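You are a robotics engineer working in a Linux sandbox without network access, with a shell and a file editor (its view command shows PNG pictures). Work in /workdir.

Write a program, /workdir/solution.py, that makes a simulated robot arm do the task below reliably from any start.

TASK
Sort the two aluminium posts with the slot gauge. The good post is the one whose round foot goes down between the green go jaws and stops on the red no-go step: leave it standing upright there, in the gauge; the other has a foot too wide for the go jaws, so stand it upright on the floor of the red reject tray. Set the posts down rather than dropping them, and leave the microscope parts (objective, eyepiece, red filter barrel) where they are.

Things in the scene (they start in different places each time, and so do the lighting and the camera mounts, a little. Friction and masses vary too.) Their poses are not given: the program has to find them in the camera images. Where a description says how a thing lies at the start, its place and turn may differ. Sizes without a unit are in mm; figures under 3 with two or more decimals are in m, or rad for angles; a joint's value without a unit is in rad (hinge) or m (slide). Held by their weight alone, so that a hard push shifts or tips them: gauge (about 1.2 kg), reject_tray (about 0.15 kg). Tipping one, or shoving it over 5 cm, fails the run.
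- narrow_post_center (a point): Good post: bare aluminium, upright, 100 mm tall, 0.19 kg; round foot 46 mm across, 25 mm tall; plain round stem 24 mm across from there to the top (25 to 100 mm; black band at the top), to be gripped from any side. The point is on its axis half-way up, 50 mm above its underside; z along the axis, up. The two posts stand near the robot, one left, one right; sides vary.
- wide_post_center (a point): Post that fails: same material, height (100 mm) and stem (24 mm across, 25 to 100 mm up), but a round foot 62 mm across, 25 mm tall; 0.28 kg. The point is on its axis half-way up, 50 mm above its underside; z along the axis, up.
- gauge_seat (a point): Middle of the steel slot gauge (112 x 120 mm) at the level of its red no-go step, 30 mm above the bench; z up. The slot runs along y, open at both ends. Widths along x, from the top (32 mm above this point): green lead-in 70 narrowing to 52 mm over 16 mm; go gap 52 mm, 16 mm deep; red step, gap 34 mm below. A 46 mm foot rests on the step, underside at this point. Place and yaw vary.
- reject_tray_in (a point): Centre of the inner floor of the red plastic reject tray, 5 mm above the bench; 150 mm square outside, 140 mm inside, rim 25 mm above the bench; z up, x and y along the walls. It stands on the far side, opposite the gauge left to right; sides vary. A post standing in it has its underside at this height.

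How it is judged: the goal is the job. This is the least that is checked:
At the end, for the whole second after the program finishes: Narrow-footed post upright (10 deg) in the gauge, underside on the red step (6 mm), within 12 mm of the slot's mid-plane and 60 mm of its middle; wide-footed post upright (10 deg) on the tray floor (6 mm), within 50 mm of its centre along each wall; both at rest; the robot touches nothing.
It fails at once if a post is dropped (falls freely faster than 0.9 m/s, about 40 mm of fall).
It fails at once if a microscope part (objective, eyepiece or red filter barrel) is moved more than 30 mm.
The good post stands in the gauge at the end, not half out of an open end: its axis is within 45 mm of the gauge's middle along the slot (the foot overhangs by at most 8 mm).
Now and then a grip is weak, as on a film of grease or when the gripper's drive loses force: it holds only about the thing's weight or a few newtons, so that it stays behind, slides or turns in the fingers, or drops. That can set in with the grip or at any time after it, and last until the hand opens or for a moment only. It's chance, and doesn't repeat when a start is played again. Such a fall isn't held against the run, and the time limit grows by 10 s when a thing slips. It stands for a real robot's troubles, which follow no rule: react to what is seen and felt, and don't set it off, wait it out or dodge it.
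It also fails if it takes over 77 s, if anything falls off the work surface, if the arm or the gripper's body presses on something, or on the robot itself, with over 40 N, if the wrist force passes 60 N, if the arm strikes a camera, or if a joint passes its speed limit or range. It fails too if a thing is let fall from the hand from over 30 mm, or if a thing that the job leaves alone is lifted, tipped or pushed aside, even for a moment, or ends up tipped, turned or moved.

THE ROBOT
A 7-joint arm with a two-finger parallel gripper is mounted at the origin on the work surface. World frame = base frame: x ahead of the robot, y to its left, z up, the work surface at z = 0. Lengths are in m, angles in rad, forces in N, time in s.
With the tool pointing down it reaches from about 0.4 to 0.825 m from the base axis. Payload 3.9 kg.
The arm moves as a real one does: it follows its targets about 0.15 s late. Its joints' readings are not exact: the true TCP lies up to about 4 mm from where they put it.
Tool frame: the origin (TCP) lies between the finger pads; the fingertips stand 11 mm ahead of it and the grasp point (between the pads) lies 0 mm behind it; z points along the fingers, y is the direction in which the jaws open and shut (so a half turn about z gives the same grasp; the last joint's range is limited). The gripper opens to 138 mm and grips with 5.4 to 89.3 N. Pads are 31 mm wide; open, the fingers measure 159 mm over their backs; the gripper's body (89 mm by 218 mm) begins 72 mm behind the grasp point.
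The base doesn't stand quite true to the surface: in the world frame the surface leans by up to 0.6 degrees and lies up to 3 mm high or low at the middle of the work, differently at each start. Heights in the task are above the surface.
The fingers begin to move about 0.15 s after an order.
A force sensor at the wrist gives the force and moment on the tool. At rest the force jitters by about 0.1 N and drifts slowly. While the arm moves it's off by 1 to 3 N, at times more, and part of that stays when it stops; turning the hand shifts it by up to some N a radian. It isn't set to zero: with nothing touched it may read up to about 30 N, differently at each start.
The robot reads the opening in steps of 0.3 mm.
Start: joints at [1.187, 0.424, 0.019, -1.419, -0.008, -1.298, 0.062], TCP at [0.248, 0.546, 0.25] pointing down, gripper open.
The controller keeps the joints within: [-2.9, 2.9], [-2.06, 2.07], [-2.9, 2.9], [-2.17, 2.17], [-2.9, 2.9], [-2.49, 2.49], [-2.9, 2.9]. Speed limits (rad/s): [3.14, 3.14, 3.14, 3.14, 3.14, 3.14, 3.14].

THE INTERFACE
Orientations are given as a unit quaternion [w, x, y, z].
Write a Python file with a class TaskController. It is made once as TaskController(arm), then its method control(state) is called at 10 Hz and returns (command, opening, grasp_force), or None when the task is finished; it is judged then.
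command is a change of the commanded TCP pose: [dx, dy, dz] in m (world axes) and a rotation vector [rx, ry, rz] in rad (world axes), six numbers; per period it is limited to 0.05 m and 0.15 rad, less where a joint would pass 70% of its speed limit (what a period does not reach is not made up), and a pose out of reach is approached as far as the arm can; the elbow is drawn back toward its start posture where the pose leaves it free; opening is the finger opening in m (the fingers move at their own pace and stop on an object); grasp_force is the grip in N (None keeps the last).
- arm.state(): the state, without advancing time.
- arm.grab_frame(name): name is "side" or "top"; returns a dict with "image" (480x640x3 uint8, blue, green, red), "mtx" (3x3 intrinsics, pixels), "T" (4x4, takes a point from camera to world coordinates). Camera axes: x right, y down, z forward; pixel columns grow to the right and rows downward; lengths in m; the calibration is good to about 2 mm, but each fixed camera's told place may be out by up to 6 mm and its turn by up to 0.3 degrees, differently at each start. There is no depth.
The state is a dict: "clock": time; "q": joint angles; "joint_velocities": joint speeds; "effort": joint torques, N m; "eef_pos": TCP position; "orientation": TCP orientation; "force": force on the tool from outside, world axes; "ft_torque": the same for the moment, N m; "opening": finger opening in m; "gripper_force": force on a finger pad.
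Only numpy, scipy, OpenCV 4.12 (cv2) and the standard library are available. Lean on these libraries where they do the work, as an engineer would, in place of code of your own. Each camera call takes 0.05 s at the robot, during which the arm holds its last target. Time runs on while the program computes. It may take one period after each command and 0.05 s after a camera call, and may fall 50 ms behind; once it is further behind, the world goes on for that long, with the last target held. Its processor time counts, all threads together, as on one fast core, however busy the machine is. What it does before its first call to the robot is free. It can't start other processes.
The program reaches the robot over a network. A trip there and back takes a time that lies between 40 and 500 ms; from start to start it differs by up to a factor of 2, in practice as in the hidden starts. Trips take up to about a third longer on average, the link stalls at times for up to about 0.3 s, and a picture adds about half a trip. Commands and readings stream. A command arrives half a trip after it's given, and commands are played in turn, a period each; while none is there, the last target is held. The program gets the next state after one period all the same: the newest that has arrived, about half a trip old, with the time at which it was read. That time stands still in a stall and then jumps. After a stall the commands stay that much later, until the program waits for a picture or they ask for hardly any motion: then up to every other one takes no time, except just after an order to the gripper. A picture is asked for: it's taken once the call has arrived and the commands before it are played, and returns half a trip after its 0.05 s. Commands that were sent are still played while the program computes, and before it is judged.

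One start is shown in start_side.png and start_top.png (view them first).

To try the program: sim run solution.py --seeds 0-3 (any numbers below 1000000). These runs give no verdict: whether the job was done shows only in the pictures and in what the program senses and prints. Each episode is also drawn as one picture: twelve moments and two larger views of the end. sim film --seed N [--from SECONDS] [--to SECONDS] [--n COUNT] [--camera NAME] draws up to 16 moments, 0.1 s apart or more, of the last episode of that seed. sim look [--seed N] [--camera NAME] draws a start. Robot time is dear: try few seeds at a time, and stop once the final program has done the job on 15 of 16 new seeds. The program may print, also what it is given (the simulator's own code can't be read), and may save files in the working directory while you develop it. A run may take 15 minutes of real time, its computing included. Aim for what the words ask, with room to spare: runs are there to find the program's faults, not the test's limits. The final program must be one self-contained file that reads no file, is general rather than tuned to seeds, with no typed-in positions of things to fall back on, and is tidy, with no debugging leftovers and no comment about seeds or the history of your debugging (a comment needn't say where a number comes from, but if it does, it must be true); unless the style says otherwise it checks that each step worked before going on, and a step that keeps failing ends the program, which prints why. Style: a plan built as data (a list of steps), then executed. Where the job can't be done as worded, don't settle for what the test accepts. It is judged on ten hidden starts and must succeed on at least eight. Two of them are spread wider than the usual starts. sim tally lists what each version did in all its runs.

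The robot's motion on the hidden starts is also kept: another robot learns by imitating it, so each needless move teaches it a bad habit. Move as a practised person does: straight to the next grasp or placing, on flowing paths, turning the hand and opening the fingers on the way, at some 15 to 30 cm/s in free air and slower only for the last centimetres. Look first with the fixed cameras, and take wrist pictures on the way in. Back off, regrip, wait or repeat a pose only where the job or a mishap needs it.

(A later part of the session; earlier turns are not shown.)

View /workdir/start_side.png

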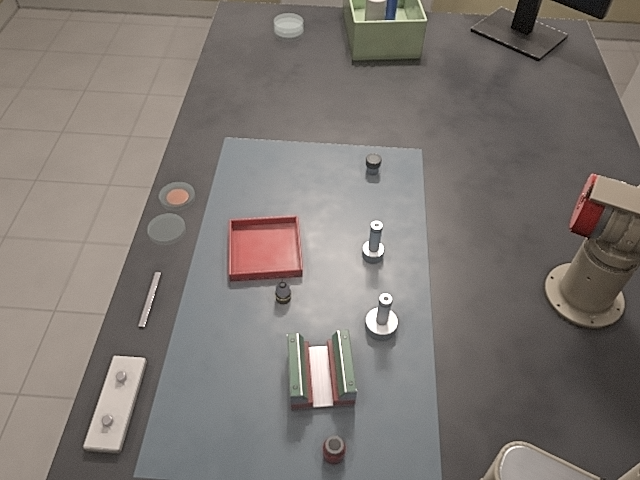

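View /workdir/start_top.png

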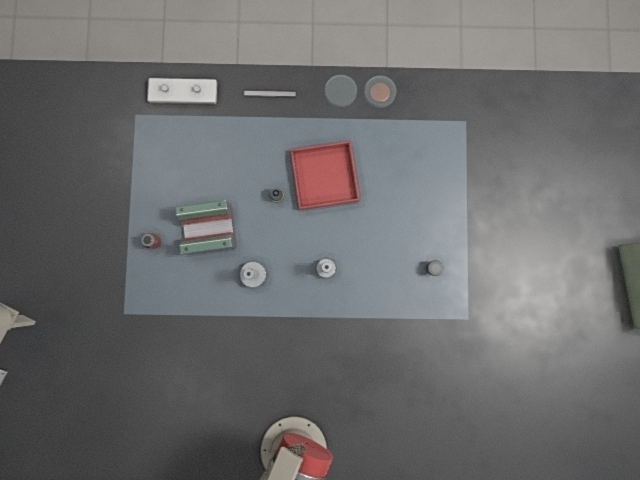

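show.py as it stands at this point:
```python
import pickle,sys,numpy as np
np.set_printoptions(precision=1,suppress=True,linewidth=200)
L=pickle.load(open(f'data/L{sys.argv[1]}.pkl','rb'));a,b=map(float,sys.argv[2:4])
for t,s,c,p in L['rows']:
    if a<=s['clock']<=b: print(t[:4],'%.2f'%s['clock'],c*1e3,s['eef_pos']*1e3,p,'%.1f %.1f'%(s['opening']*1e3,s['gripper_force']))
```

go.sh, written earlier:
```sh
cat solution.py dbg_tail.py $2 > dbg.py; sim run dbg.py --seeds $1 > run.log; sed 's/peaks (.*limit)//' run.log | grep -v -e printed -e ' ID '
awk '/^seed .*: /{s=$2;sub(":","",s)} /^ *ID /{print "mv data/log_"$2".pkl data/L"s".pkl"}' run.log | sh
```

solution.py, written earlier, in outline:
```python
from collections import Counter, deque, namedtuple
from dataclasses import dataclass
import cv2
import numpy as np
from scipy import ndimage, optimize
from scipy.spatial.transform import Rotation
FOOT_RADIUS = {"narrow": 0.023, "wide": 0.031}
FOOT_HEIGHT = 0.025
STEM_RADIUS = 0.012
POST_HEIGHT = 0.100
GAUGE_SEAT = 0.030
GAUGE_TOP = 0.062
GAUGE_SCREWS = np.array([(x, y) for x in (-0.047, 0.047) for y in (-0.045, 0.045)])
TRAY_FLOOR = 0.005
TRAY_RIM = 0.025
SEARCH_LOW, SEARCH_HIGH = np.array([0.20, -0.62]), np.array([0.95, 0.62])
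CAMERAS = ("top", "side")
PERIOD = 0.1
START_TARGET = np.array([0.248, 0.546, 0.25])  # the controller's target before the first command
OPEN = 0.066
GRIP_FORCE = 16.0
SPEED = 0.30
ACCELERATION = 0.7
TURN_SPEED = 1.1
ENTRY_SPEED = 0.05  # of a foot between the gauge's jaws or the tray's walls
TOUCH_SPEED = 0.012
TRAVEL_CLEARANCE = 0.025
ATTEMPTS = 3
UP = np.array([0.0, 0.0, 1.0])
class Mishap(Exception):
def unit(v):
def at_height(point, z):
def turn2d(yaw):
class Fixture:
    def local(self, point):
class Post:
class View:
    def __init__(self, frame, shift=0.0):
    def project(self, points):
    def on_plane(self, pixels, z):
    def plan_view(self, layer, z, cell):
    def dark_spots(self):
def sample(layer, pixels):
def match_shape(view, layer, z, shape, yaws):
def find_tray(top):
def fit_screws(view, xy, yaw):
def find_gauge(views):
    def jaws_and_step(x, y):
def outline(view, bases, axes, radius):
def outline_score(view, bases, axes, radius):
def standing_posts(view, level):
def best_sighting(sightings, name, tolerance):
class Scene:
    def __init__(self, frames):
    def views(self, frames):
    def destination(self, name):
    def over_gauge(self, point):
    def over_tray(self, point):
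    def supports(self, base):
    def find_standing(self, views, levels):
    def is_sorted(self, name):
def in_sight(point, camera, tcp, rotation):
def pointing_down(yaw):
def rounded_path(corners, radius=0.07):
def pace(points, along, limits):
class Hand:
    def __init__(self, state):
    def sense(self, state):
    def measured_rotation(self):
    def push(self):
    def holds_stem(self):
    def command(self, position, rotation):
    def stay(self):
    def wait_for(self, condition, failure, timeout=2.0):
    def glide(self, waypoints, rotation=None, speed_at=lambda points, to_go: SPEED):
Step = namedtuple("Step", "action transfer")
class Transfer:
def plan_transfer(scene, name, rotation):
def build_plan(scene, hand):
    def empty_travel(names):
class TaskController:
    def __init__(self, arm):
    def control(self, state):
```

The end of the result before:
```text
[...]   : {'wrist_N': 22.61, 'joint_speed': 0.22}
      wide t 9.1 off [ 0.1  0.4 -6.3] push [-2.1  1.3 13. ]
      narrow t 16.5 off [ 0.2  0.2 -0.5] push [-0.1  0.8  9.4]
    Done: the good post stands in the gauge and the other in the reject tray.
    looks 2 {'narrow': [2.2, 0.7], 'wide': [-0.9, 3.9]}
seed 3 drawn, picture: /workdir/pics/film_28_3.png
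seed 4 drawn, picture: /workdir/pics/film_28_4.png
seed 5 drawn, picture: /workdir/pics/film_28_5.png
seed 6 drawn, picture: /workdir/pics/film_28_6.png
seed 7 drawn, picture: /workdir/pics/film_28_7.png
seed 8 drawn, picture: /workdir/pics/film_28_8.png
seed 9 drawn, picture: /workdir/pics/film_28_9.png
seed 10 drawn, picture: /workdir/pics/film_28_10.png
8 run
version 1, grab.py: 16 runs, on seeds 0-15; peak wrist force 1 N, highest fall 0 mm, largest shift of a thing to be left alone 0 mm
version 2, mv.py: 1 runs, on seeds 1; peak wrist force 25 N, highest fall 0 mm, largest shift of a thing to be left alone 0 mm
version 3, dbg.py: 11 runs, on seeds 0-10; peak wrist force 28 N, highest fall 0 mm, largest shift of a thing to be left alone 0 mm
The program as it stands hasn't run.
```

```bash
cd /workdir; cat > an.py <<'E'
import pickle,sys
from solution import *
np.set_printoptions(precision=1,suppress=True,linewidth=200)
for i in range(int(sys.argv[1]),int(sys.argv[2])+1):
    L=pickle.load(open(f'data/L{i}.pkl','rb'));S=Scene(L['frames'][0]);R=L['rows']
    runs=[];prev=None
    for r in R:
        if r[0]=='deliver':
            if prev!='deliver': runs.append([])
            runs[-1].append(r)
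        prev=r[0]
    for run in runs:
        P=np.array([r[1]['eef_pos'] for r in run]);F=np.array([r[3] for r in run]);g=[r[1]['gripper_force'] for r in run]
        k=P[:,2].argmax(); gap=P[k:,2]-P[-1,2]; ing=S.over_gauge(P[-1])
        x=np.array([S.gauge.local(p)[0] for p in P[k:]])
        print(i,'G' if ing else 'T','dz %.1f'%((P[-1,2]-P[1,2]-(.03 if ing else .005))*1e3),'gf %.1f'%min(g),'maxlat %.1f'%np.abs(F[k:][(gap<.034)&(gap>.002),:2]).max(initial=0),np.interp([-.032,-.024,-.016,-.008],-gap,x)*1e3 if ing else '', 'maxdt %.2f'%np.diff([r[1]['clock'] for r in run]).max())
    s=[r for r in R if r[0]=='survey']; print('    withdraw',(s[-1][2]-s[0][2])*1e3)
E
python3 an.py 0 10; python3 show.py 4 6.3 8.3
```

```bash
cd /workdir; cat > inj.py <<'E'

_B2=TaskController
class TaskController(_B2):
    n=0; hit=False
    def control(self,st):
        r=super().control(st)
        if r is not None and self.tag=='deliver' and not self.hit:
            self.n+=1
            if self.n>=WHEN(self): r=(r[0],0.027,r[2]) if self.n<WHEN(self)+3 else r
        elif self.n: self.hit=True
        return r
WHEN=lambda s:6+int(s.id,16)%7
E
sh go.sh 11-14 inj.py
```

```text
0 G dz -0.1 gf 16.0 maxlat 1.1 [-3.9 -1.2 -0.  -0.1] maxdt 0.12
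0 T dz 2.8 gf 16.0 maxlat 2.4  maxdt 0.12
    withdraw [  0.    0.  137.3]
1 T dz -0.7 gf 16.0 maxlat 0.6  maxdt 0.12
1 G dz 3.6 gf 15.2 maxlat 1.4 [-3.5 -2.  -0.6 -0.5] maxdt 0.12
    withdraw [-30.    0.  111.8]
2 T dz -2.1 gf 15.9 maxlat 1.1  maxdt 0.12
2 G dz 1.8 gf 16.0 maxlat 1.6 [-1.2  1.8  1.4 -0.3] maxdt 0.12
    withdraw [ 30.    0.  113.4]
3 G dz 1.3 gf 16.0 maxlat 1.4 [-0.2  3.7  1.8  0.9] maxdt 0.12
3 T dz 3.9 gf 16.0 maxlat 0.6  maxdt 0.16
    withdraw [  0.  -60.  135.9]
4 T dz -0.1 gf 16.0 maxlat 1.1  maxdt 0.12
4 G dz 1.4 gf 15.4 maxlat 1.9 [-1.7  1.9  0.7 -1.7] maxdt 0.12
    withdraw [  0.  -30.  113.9]
5 G dz -0.9 gf 16.0 maxlat 1.7 [-1.4  2.5  1.3  0.3] maxdt 0.12
5 T dz 3.0 gf 16.0 maxlat 1.1  maxdt 0.12
    withdraw [ 30.    0.  137.4]
6 T dz 0.4 gf 16.0 maxlat 1.0  maxdt 0.12
6 G dz 0.2 gf 16.0 maxlat 1.2 [ 1.8  0.4  0.1 -0.1] maxdt 0.17
    withdraw [ 30.  -30.  114.9]
7 G dz -0.7 gf 16.0 maxlat 1.1 [ 0.1  1.8 -0.1 -1.3] maxdt 0.12
7 T dz 4.8 gf 16.0 maxlat 0.9  maxdt 0.32
    withdraw [  0.  -30.  135.6]
8 G dz 0.1 gf 16.0 maxlat 1.7 [-0.2  3.7  1.7 -0.1] maxdt 0.12
8 T dz 2.9 gf 16.0 maxlat 0.7  maxdt 0.12
    withdraw [  0.    0.  137.2]
9 T dz -0.7 gf 16.0 maxlat 2.4  maxdt 0.11
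9 G dz -0.7 gf 16.0 maxlat 1.6 [-1.2  0.8  0.9  0.2] maxdt 0.18
    withdraw [  0.  -30.   97.7]
10 T dz -3.7 gf 16.0 maxlat 0.9  maxdt 0.31
10 G dz 0.2 gf 16.0 maxlat 1.1 [-0.2  2.2  1.  -0.6] maxdt 0.12
    withdraw [ 30.  -30.  115.1]
deli 6.35 [ 656.  -128.    77.8] [ 635.6 -109.6  152.2] [-1.2 -0.9  2.1] 23.6 16.0
deli 6.45 [ 656.  -128.    72.9] [ 642.9 -125.9  134.8] [ 0.1 -3.7  0.1] 23.6 16.0
deli 6.54 [ 656.  -128.    71.2] [ 649.3 -127.6  116.2] [ 1.2  1.  -1.7] 23.6 16.0
deli 6.64 [ 656. -128.   70.] [ 655.8 -129.4  101.4] [ 1.9 -0.6  0.9] 23.6 16.0
deli 6.76 [ 656.  -128.    68.8] [ 655.2 -128.9   86.8] [-0.6  1.1 -1.3] 23.6 16.0
deli 6.84 [ 656.  -128.    67.6] [ 655.6 -128.1   80.9] [0.3 0.7 0.4] 23.6 16.0
deli 6.95 [ 656.  -128.    66.4] [ 656.  -127.8   75.1] [0.5 0.4 1.1] 23.6 16.0
deli 7.04 [ 656.  -128.    65.2] [ 655.9 -127.6   72.2] [-0.3 -0.1  0.4] 23.6 16.0
deli 7.16 [ 656. -128.   64.] [ 656.  -127.5   70.2] [-0.  -0.5  0.1] 23.6 16.0
deli 7.25 [ 656.  -128.    62.8] [ 656.  -127.5   68.9] [-0.  -0.   0.1] 23.6 16.0
deli 7.35 [ 656.  -128.    61.6] [ 655.9 -127.5   67.6] [ 0.2 -0.   0.1] 23.6 16.0
deli 7.45 [ 656.  -128.    60.4] [ 655.8 -127.5   66.5] [-0.5  0.1  1.6] 23.6 16.0
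deli 7.54 [ 656.  -128.    66.4] [ 655.8 -127.5   66.4] [-0.4  0.4  7.1] 23.6 16.0
rele 7.66 [ 656.  -128.    66.4] [ 655.8 -127.6   66.3] [-2.2  0.7 15.5] 23.6 16.0
rele 7.75 [ 656.  -128.    66.4] [ 655.8 -127.6   66.3] [-3.4  0.7 20.7] 23.6 16.0
rele 7.86 [ 656.  -128.    66.4] [ 655.9 -127.5   66.2] [-4.7  1.2 27.3] 23.6 16.0
rele 7.95 [ 656.  -128.    66.4] [ 655.9 -127.6   66.1] [-6.   1.7 29.8] 23.6 16.0
rele 8.04 [ 656.  -128.    66.4] [ 656.1 -127.6   66.2] [-4.4  0.9 19.8] 23.6 16.0
reac 8.14 [ 656.  -128.    69.7] [ 657.8 -127.    62.5] [ 4.3 -1.9 -4.6] 31.1 0.0
reac 8.25 [ 656.  -128.    79.5] [ 655.1 -126.8   63.2] [ 0.7 -0.4 -0.3] 57.0 0.0
```

```text
seed 11: ran (10.07 s, 0.15 s of it while the program computed)
  : {'wrist_N': 5.98, 'joint_speed': 0.22}
    At 5.7 s, step 'deliver' of the wide post failed: the post slipped out of the fingers.
    Stopped: a post is not to be seen.
    looks 3 {'narrow': [-33.0, -210.8], 'wide': [-97.5, 276.5]}
seed 12: ran (23.22 s, 0.1 s of it while the program computed)
  : {'wrist_N': 12.99, 'joint_speed': 0.28}
    At 5.7 s, step 'deliver' of the narrow post failed: the post slipped out of the fingers.
      narrow t 12.2 off [-0.3  0.1  2.2] push [-2.1  0.1  6.1]
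      wide t 19.8 off [-2.   3.9 -1.6] push [-1.9  1.1 11.5]
    Done: the good post stands in the gauge and the other in the reject tray.
    looks 3 {'narrow': [0.8, -0.2], 'wide': [-2.0, 4.2]}
seed 13: ran (22.72 s, 0.14 s of it while the program computed)
  : {'wrist_N': 22.1, 'joint_speed': 0.29}
    At 5.5 s, step 'deliver' of the narrow post failed: the post slipped out of the fingers.
      narrow t 12.4 off [ 0.   0.5 -1. ] push [-3.8  0.9 17.2]
      wide t 19.0 off [ 0.3 -0.2 -0.3] push [-3.3 -0.4 13.6]
    Done: the good post stands in the gauge and the other in the reject tray.
    looks 3 {'narrow': [0.0, -0.5], 'wide': [2.1, -0.4]}
seed 14: ran (10.07 s, 0.23 s of it while the program computed)
  : {'wrist_N': 4.7, 'joint_speed': 0.21}
    At 5.1 s, step 'deliver' of the narrow post failed: the post slipped out of the fingers.
    Stopped: a post is not to be seen.
    looks 3 {'narrow': [-48.5, 244.4], 'wide': [-208.5, -291.2]}
seed 11 drawn, picture: /workdir/pics/film_32_11.png
seed 12 drawn, picture: /workdir/pics/film_32_12.png
seed 13 drawn, picture: /workdir/pics/film_32_13.png
seed 14 drawn, picture: /workdir/pics/film_32_14.png
4 run
```

```bash
cd /workdir; cat > lk.py <<'E'
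import pickle,cv2,sys,numpy as np
o=[]
for a in sys.argv[1:]:
    i,k=a.split(':');F=pickle.load(open(f'data/L{i}.pkl','rb'))['frames'][int(k)]
    o.append(np.hstack([F[0]['image'][40:400,80:540],F[1]['image'][110:470,120:520]]))
cv2.imwrite('a.png',cv2.resize(np.vstack(o),None,fx=2,fy=2,interpolation=cv2.INTER_CUBIC))
E
python3 lk.py 11:-1 14:-1; python3 show.py 11 4.4 6;python3 show.py 14 4 5.4; sim film --seed 14 --from 4.4 --to 5.9 --n 16
```

View /workdir/a.png

```text
deli 4.47 [482.5 188.  165.9] [477.3 200.5  68.6] [ 0.4  0.6 -3.7] 23.6 16.0
deli 4.58 [484.1 170.  179.8] [473.9 199.3  83.5] [-1.4  0.3 -5.3] 23.6 16.0
deli 4.67 [486.4 143.6 186.5] [476.4 200.2 102.5] [-0.6  0.4 -3.4] 23.6 16.0
deli 4.77 [488.9 114.3 187. ] [478.  199.4 128. ] [-1.3  1.3 -0.9] 23.6 16.0
deli 4.88 [491.5  85.  187. ] [477.1 195.9 153.4] [0.9 0.8 0.7] 23.6 16.0
deli 4.97 [494.   55.7 187. ] [478.8 181.2 170.2] [ 0.5 -3.6  1.2] 23.6 16.0
deli 5.08 [496.6  26.3 187. ] [480.7 161.  180. ] [-2.6 -0.1  0.3] 23.6 16.0
deli 5.17 [499.1  -3.  187. ] [485.9 134.4 186.2] [-0.3  1.3  2.2] 23.6 16.0
deli 5.28 [501.6 -32.3 187. ] [492.  105.7 188.5] [ 0.7 -1.8  2.3] 25.6 0.0
deli 5.37 [504.2 -61.7 187. ] [494.4  78.2 188.9] [0.1 0.4 2.5] 26.9 0.0
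deli 5.47 [506.7 -91.  187. ] [497.4  48.3 189. ] [0.3 0.3 0.2] 26.9 0.0
deli 5.58 [ 509.3 -120.3  187. ] [499.4  15.9 189.3] [ 0.4 -1.8  2.1] 21.0 0.0
rele 5.67 [ 509.3 -120.3  187. ] [498.8 -13.7 189.2] [-0.1 -1.9 -0.8] 3.6 0.0
rele 5.77 [ 509.3 -120.3  187. ] [498.9 -40.1 189.3] [-1.6 -3.4  0.4] 0.5 0.0
rele 5.88 [ 509.3 -120.3  187. ] [502.9 -71.6 189.5] [ 0.4 -0.5  1.4] 0.5 0.0
rele 5.97 [ 509.3 -120.3  187. ] [ 506.9 -101.6  189.5] [ 2.1 -0.4 -1.7] 0.5 0.0
deli 4.02 [425.  178.5 169. ] [372.3 237.3 125.4] [0.6 0.4 0.3] 23.6 16.0
deli 4.11 [444.3 155.7 169. ] [378.3 232.1 142.7] [-3.   2.1 -1.2] 23.6 16.0
deli 4.22 [463.5 133.  169. ] [393.1 215.2 156.2] [-1.4  0.5 -1.9] 23.6 16.0
deli 4.32 [482.8 110.2 169. ] [411.3 195.1 163.7] [ 0.1 -0.2 -0.6] 23.6 16.0
deli 4.41 [502.   87.5 169. ] [429.6 174.5 166.1] [-0.8  1.7 -3. ] 23.6 16.0
deli 4.52 [521.3  64.7 169. ] [450.4 150.5 166.8] [-1.   0.4  0.4] 23.6 16.0
deli 4.62 [540.5  42.  169. ] [470.  127.7 167. ] [-1.4 -0.6  0.5] 23.6 16.0
deli 4.72 [559.8  19.2 169. ] [490.  103.3 167.5] [ 0.1 -0.6  2.6] 25.6 0.0
deli 4.82 [579.   -3.5 169. ] [510.1  79.5 167.9] [-1.4  0.9  0.2] 26.9 0.0
deli 4.92 [598.3 -26.3 169. ] [529.5  56.4 167.9] [-0.8 -0.5  1.4] 26.9 0.0
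deli 5.02 [617.5 -49.1 169. ] [549.   33.9 167.9] [-0.8 -1.3 -0.1] 21.0 0.0
rele 5.12 [617.5 -49.1 169. ] [568.4  11.5 167.9] [ 3.5 -0.5  2.6] 3.6 0.0
rele 5.21 [617.5 -49.1 169. ] [586.3  -8.7 167.8] [-0. -0.  3.] 0.5 0.0
rele 5.31 [617.5 -49.1 169. ] [605.5 -30.5 167.4] [ 2.9 -0.3  0.3] 0.5 0.0
picture: /workdir/pics/part_0_14.png
```

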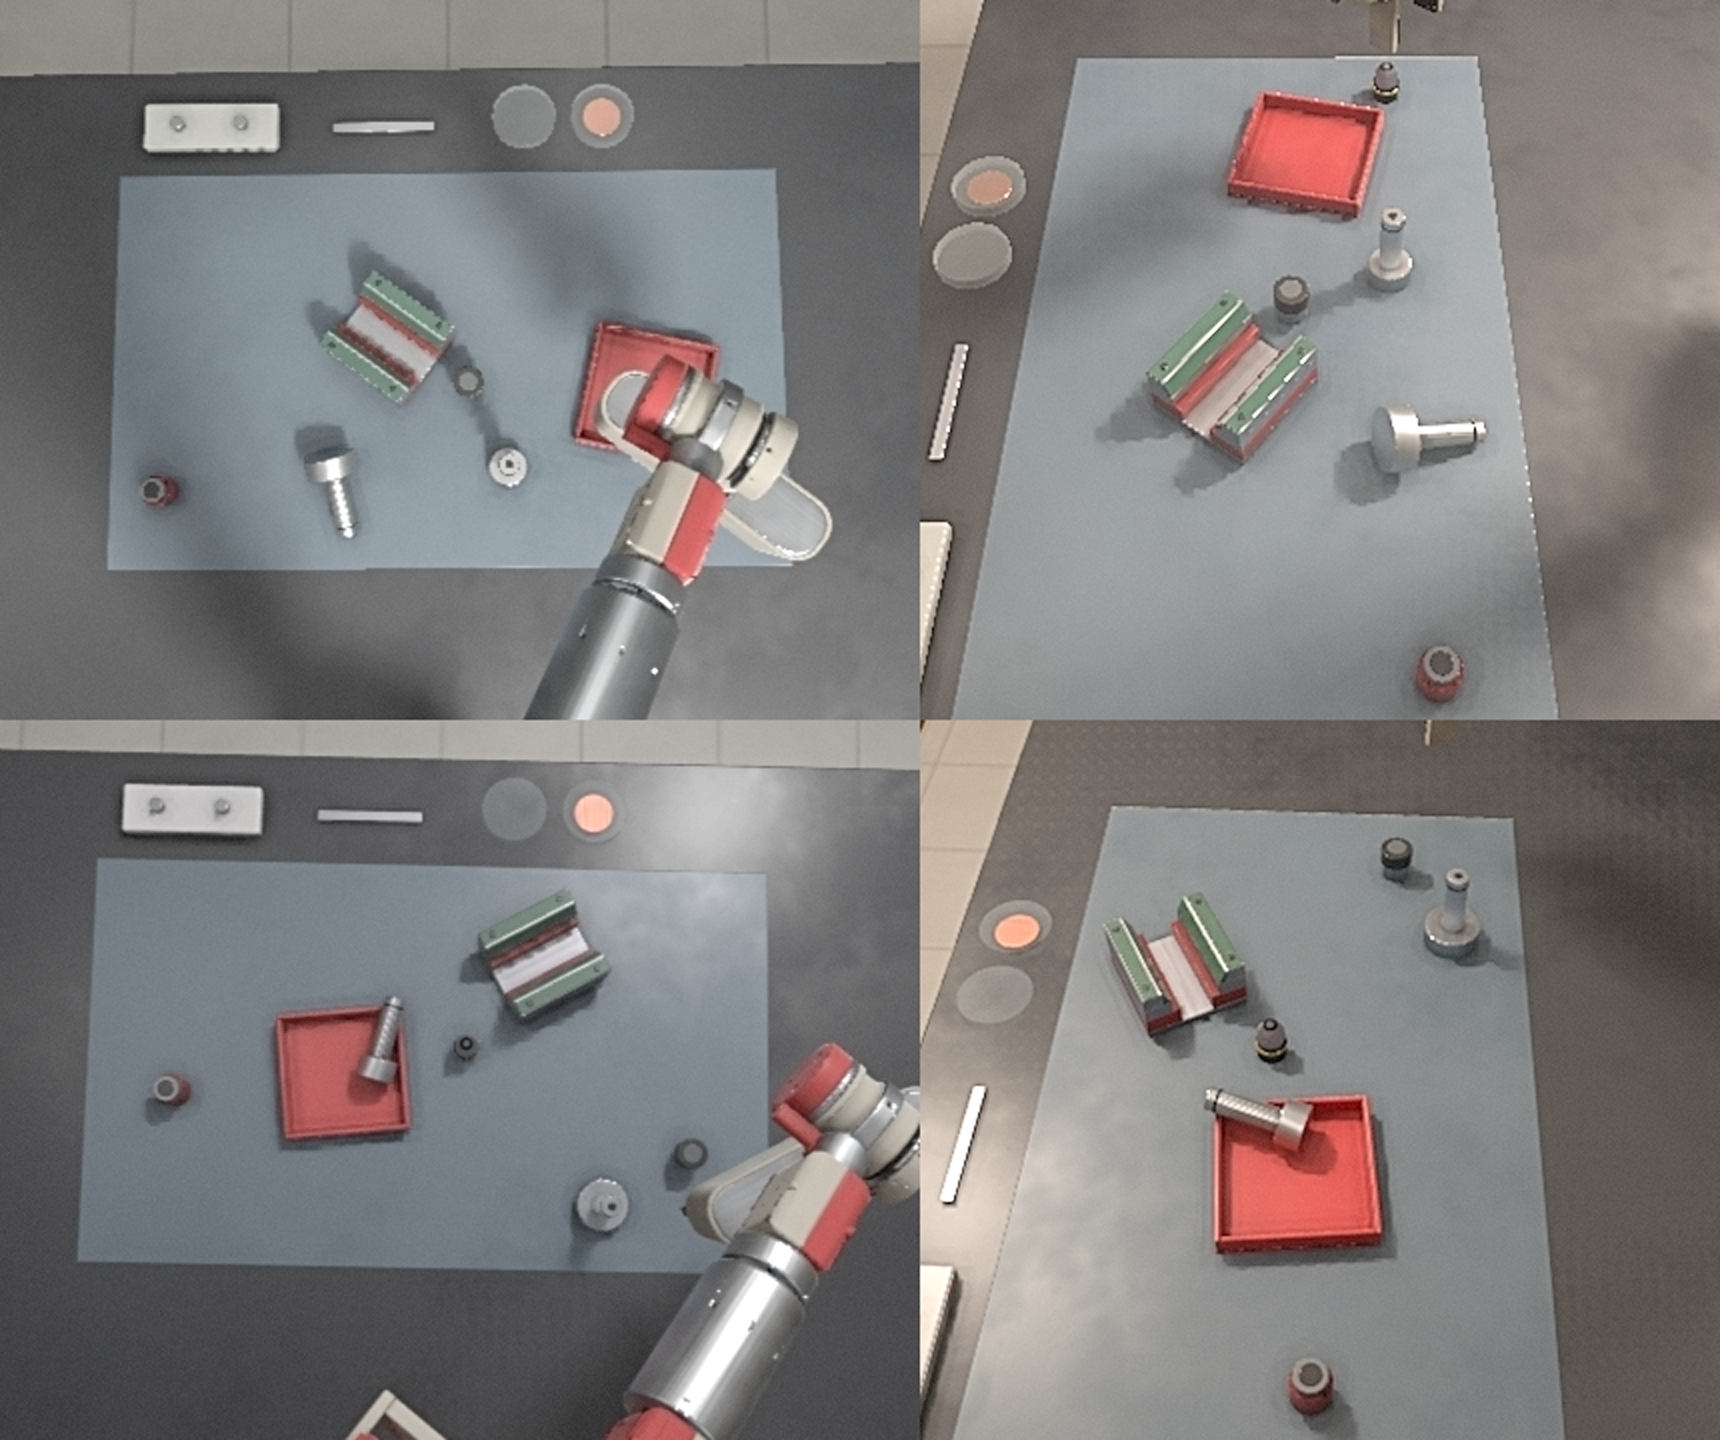

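```bash
cd /workdir; cat > k.py <<'E'
import pickle
from solution import *
np.set_printoptions(precision=3,suppress=True,linewidth=200)
R=[r[1] for i in range(0,15,2) for r in pickle.load(open(f'data/L{i}.pkl','rb'))['rows'][::5]]
Q=np.array([r['q'] for r in R]);P=np.array([r['eef_pos'] for r in R]);O=Rotation.from_quat(np.roll([r['orientation'] for r in R],-1,1))
print(Q.min(0),Q.max(0))
r=Rotation.identity(len(Q));cols=[np.tile(UP,(len(Q),1))]
for j,(ax,s) in enumerate(zip('zyzyzyz',[1,1,1,-1,1,-1,1])):
    r=r*Rotation.from_euler(ax,s*Q[:,j:j+1])
    if j in(1,3,5): cols+=[r.apply(UP)]
    if j==3: print('forearm pitch',np.degrees(np.arcsin(r.apply(UP)[:,2]))[P[:,2]<.1][::8])
    if j in(1,3): cols+=[r.apply([1,0,0])]
A=np.stack(cols,-1).reshape(-1,len(cols));x=np.linalg.lstsq(A,P.ravel(),rcond=None)[0];print(x,np.abs(A@x-P.ravel()).max(),np.abs(r.apply(UP)-O.apply(UP)).max())
o=[]
for i in (0,3,5,9):
    L=pickle.load(open(f'data/L{i}.pkl','rb'));f=L['frames'][-1][1];s=L['rows'][-1][1];v=View(f);r=Rotation.from_quat(np.roll(s['orientation'],-1));p=L['rows'][-1][2]
    im=cv2.resize(f['image'],None,fx=3,fy=3,interpolation=cv2.INTER_CUBIC)
    for pts,c in(([(x,y,z) for x in(-.055,-.095) for y in(-.02,.02) for z in(-.075,-.11)],(0,255,0)),([(x,y,-.072) for x in(-.045,.045) for y in(-.109,.109)]+[(0,.038,.011),(0,-.038,.011)],(255,0,0))):
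        for q in v.project(p+r.apply(pts)): cv2.circle(im,tuple((q*3+1).astype(int)),3,c,-1)
    x,y=(v.project(p)*3).astype(int);im=cv2.copyMakeBorder(im,400,400,400,400,0);o.append(im[y+50:y+500,x+150:x+650])
cv2.imwrite('a.png',np.vstack([np.hstack(o[:2]),np.hstack(o[2:])]))
o=[]
for i in range(16):
    d=pickle.load(open(f'data/s{i}.pkl','rb'));v=View(d['top'])
    pl=v.plan_view(d['top']['image'],.035,.002)
    c=cv2.HoughCircles(cv2.GaussianBlur(pl[...,0],(0,0),1),cv2.HOUGH_GRADIENT,1,20,param1=70,param2=13,minRadius=6,maxRadius=11)
    for x,y,r in c[0]: cv2.circle(pl,(int(x),int(y)),12,(0,255,255),1)
    o.append(pl[90:530,50:330])
cv2.imwrite('b.png',np.vstack([np.hstack(o[:8]),np.hstack(o[8:])]))
E
python3 k.py
```

View /workdir/a.png

View /workdir/b.png

```text
[-0.429  0.178 -0.494 -2.028 -0.076 -1.306 -1.002] [ 1.191  0.781  0.129 -1.199  0.268 -0.718  1.127]
forearm pitch [-41.091 -42.776 -30.428 -30.601 -32.133 -44.245 -38.915 -43.197 -42.819 -37.19  -28.393 -29.49  -25.11  -48.686]
[-0.16   0.507 -0.041  0.458  0.038 -0.098] 0.03647033071814171 5.095750210681871e-16
```

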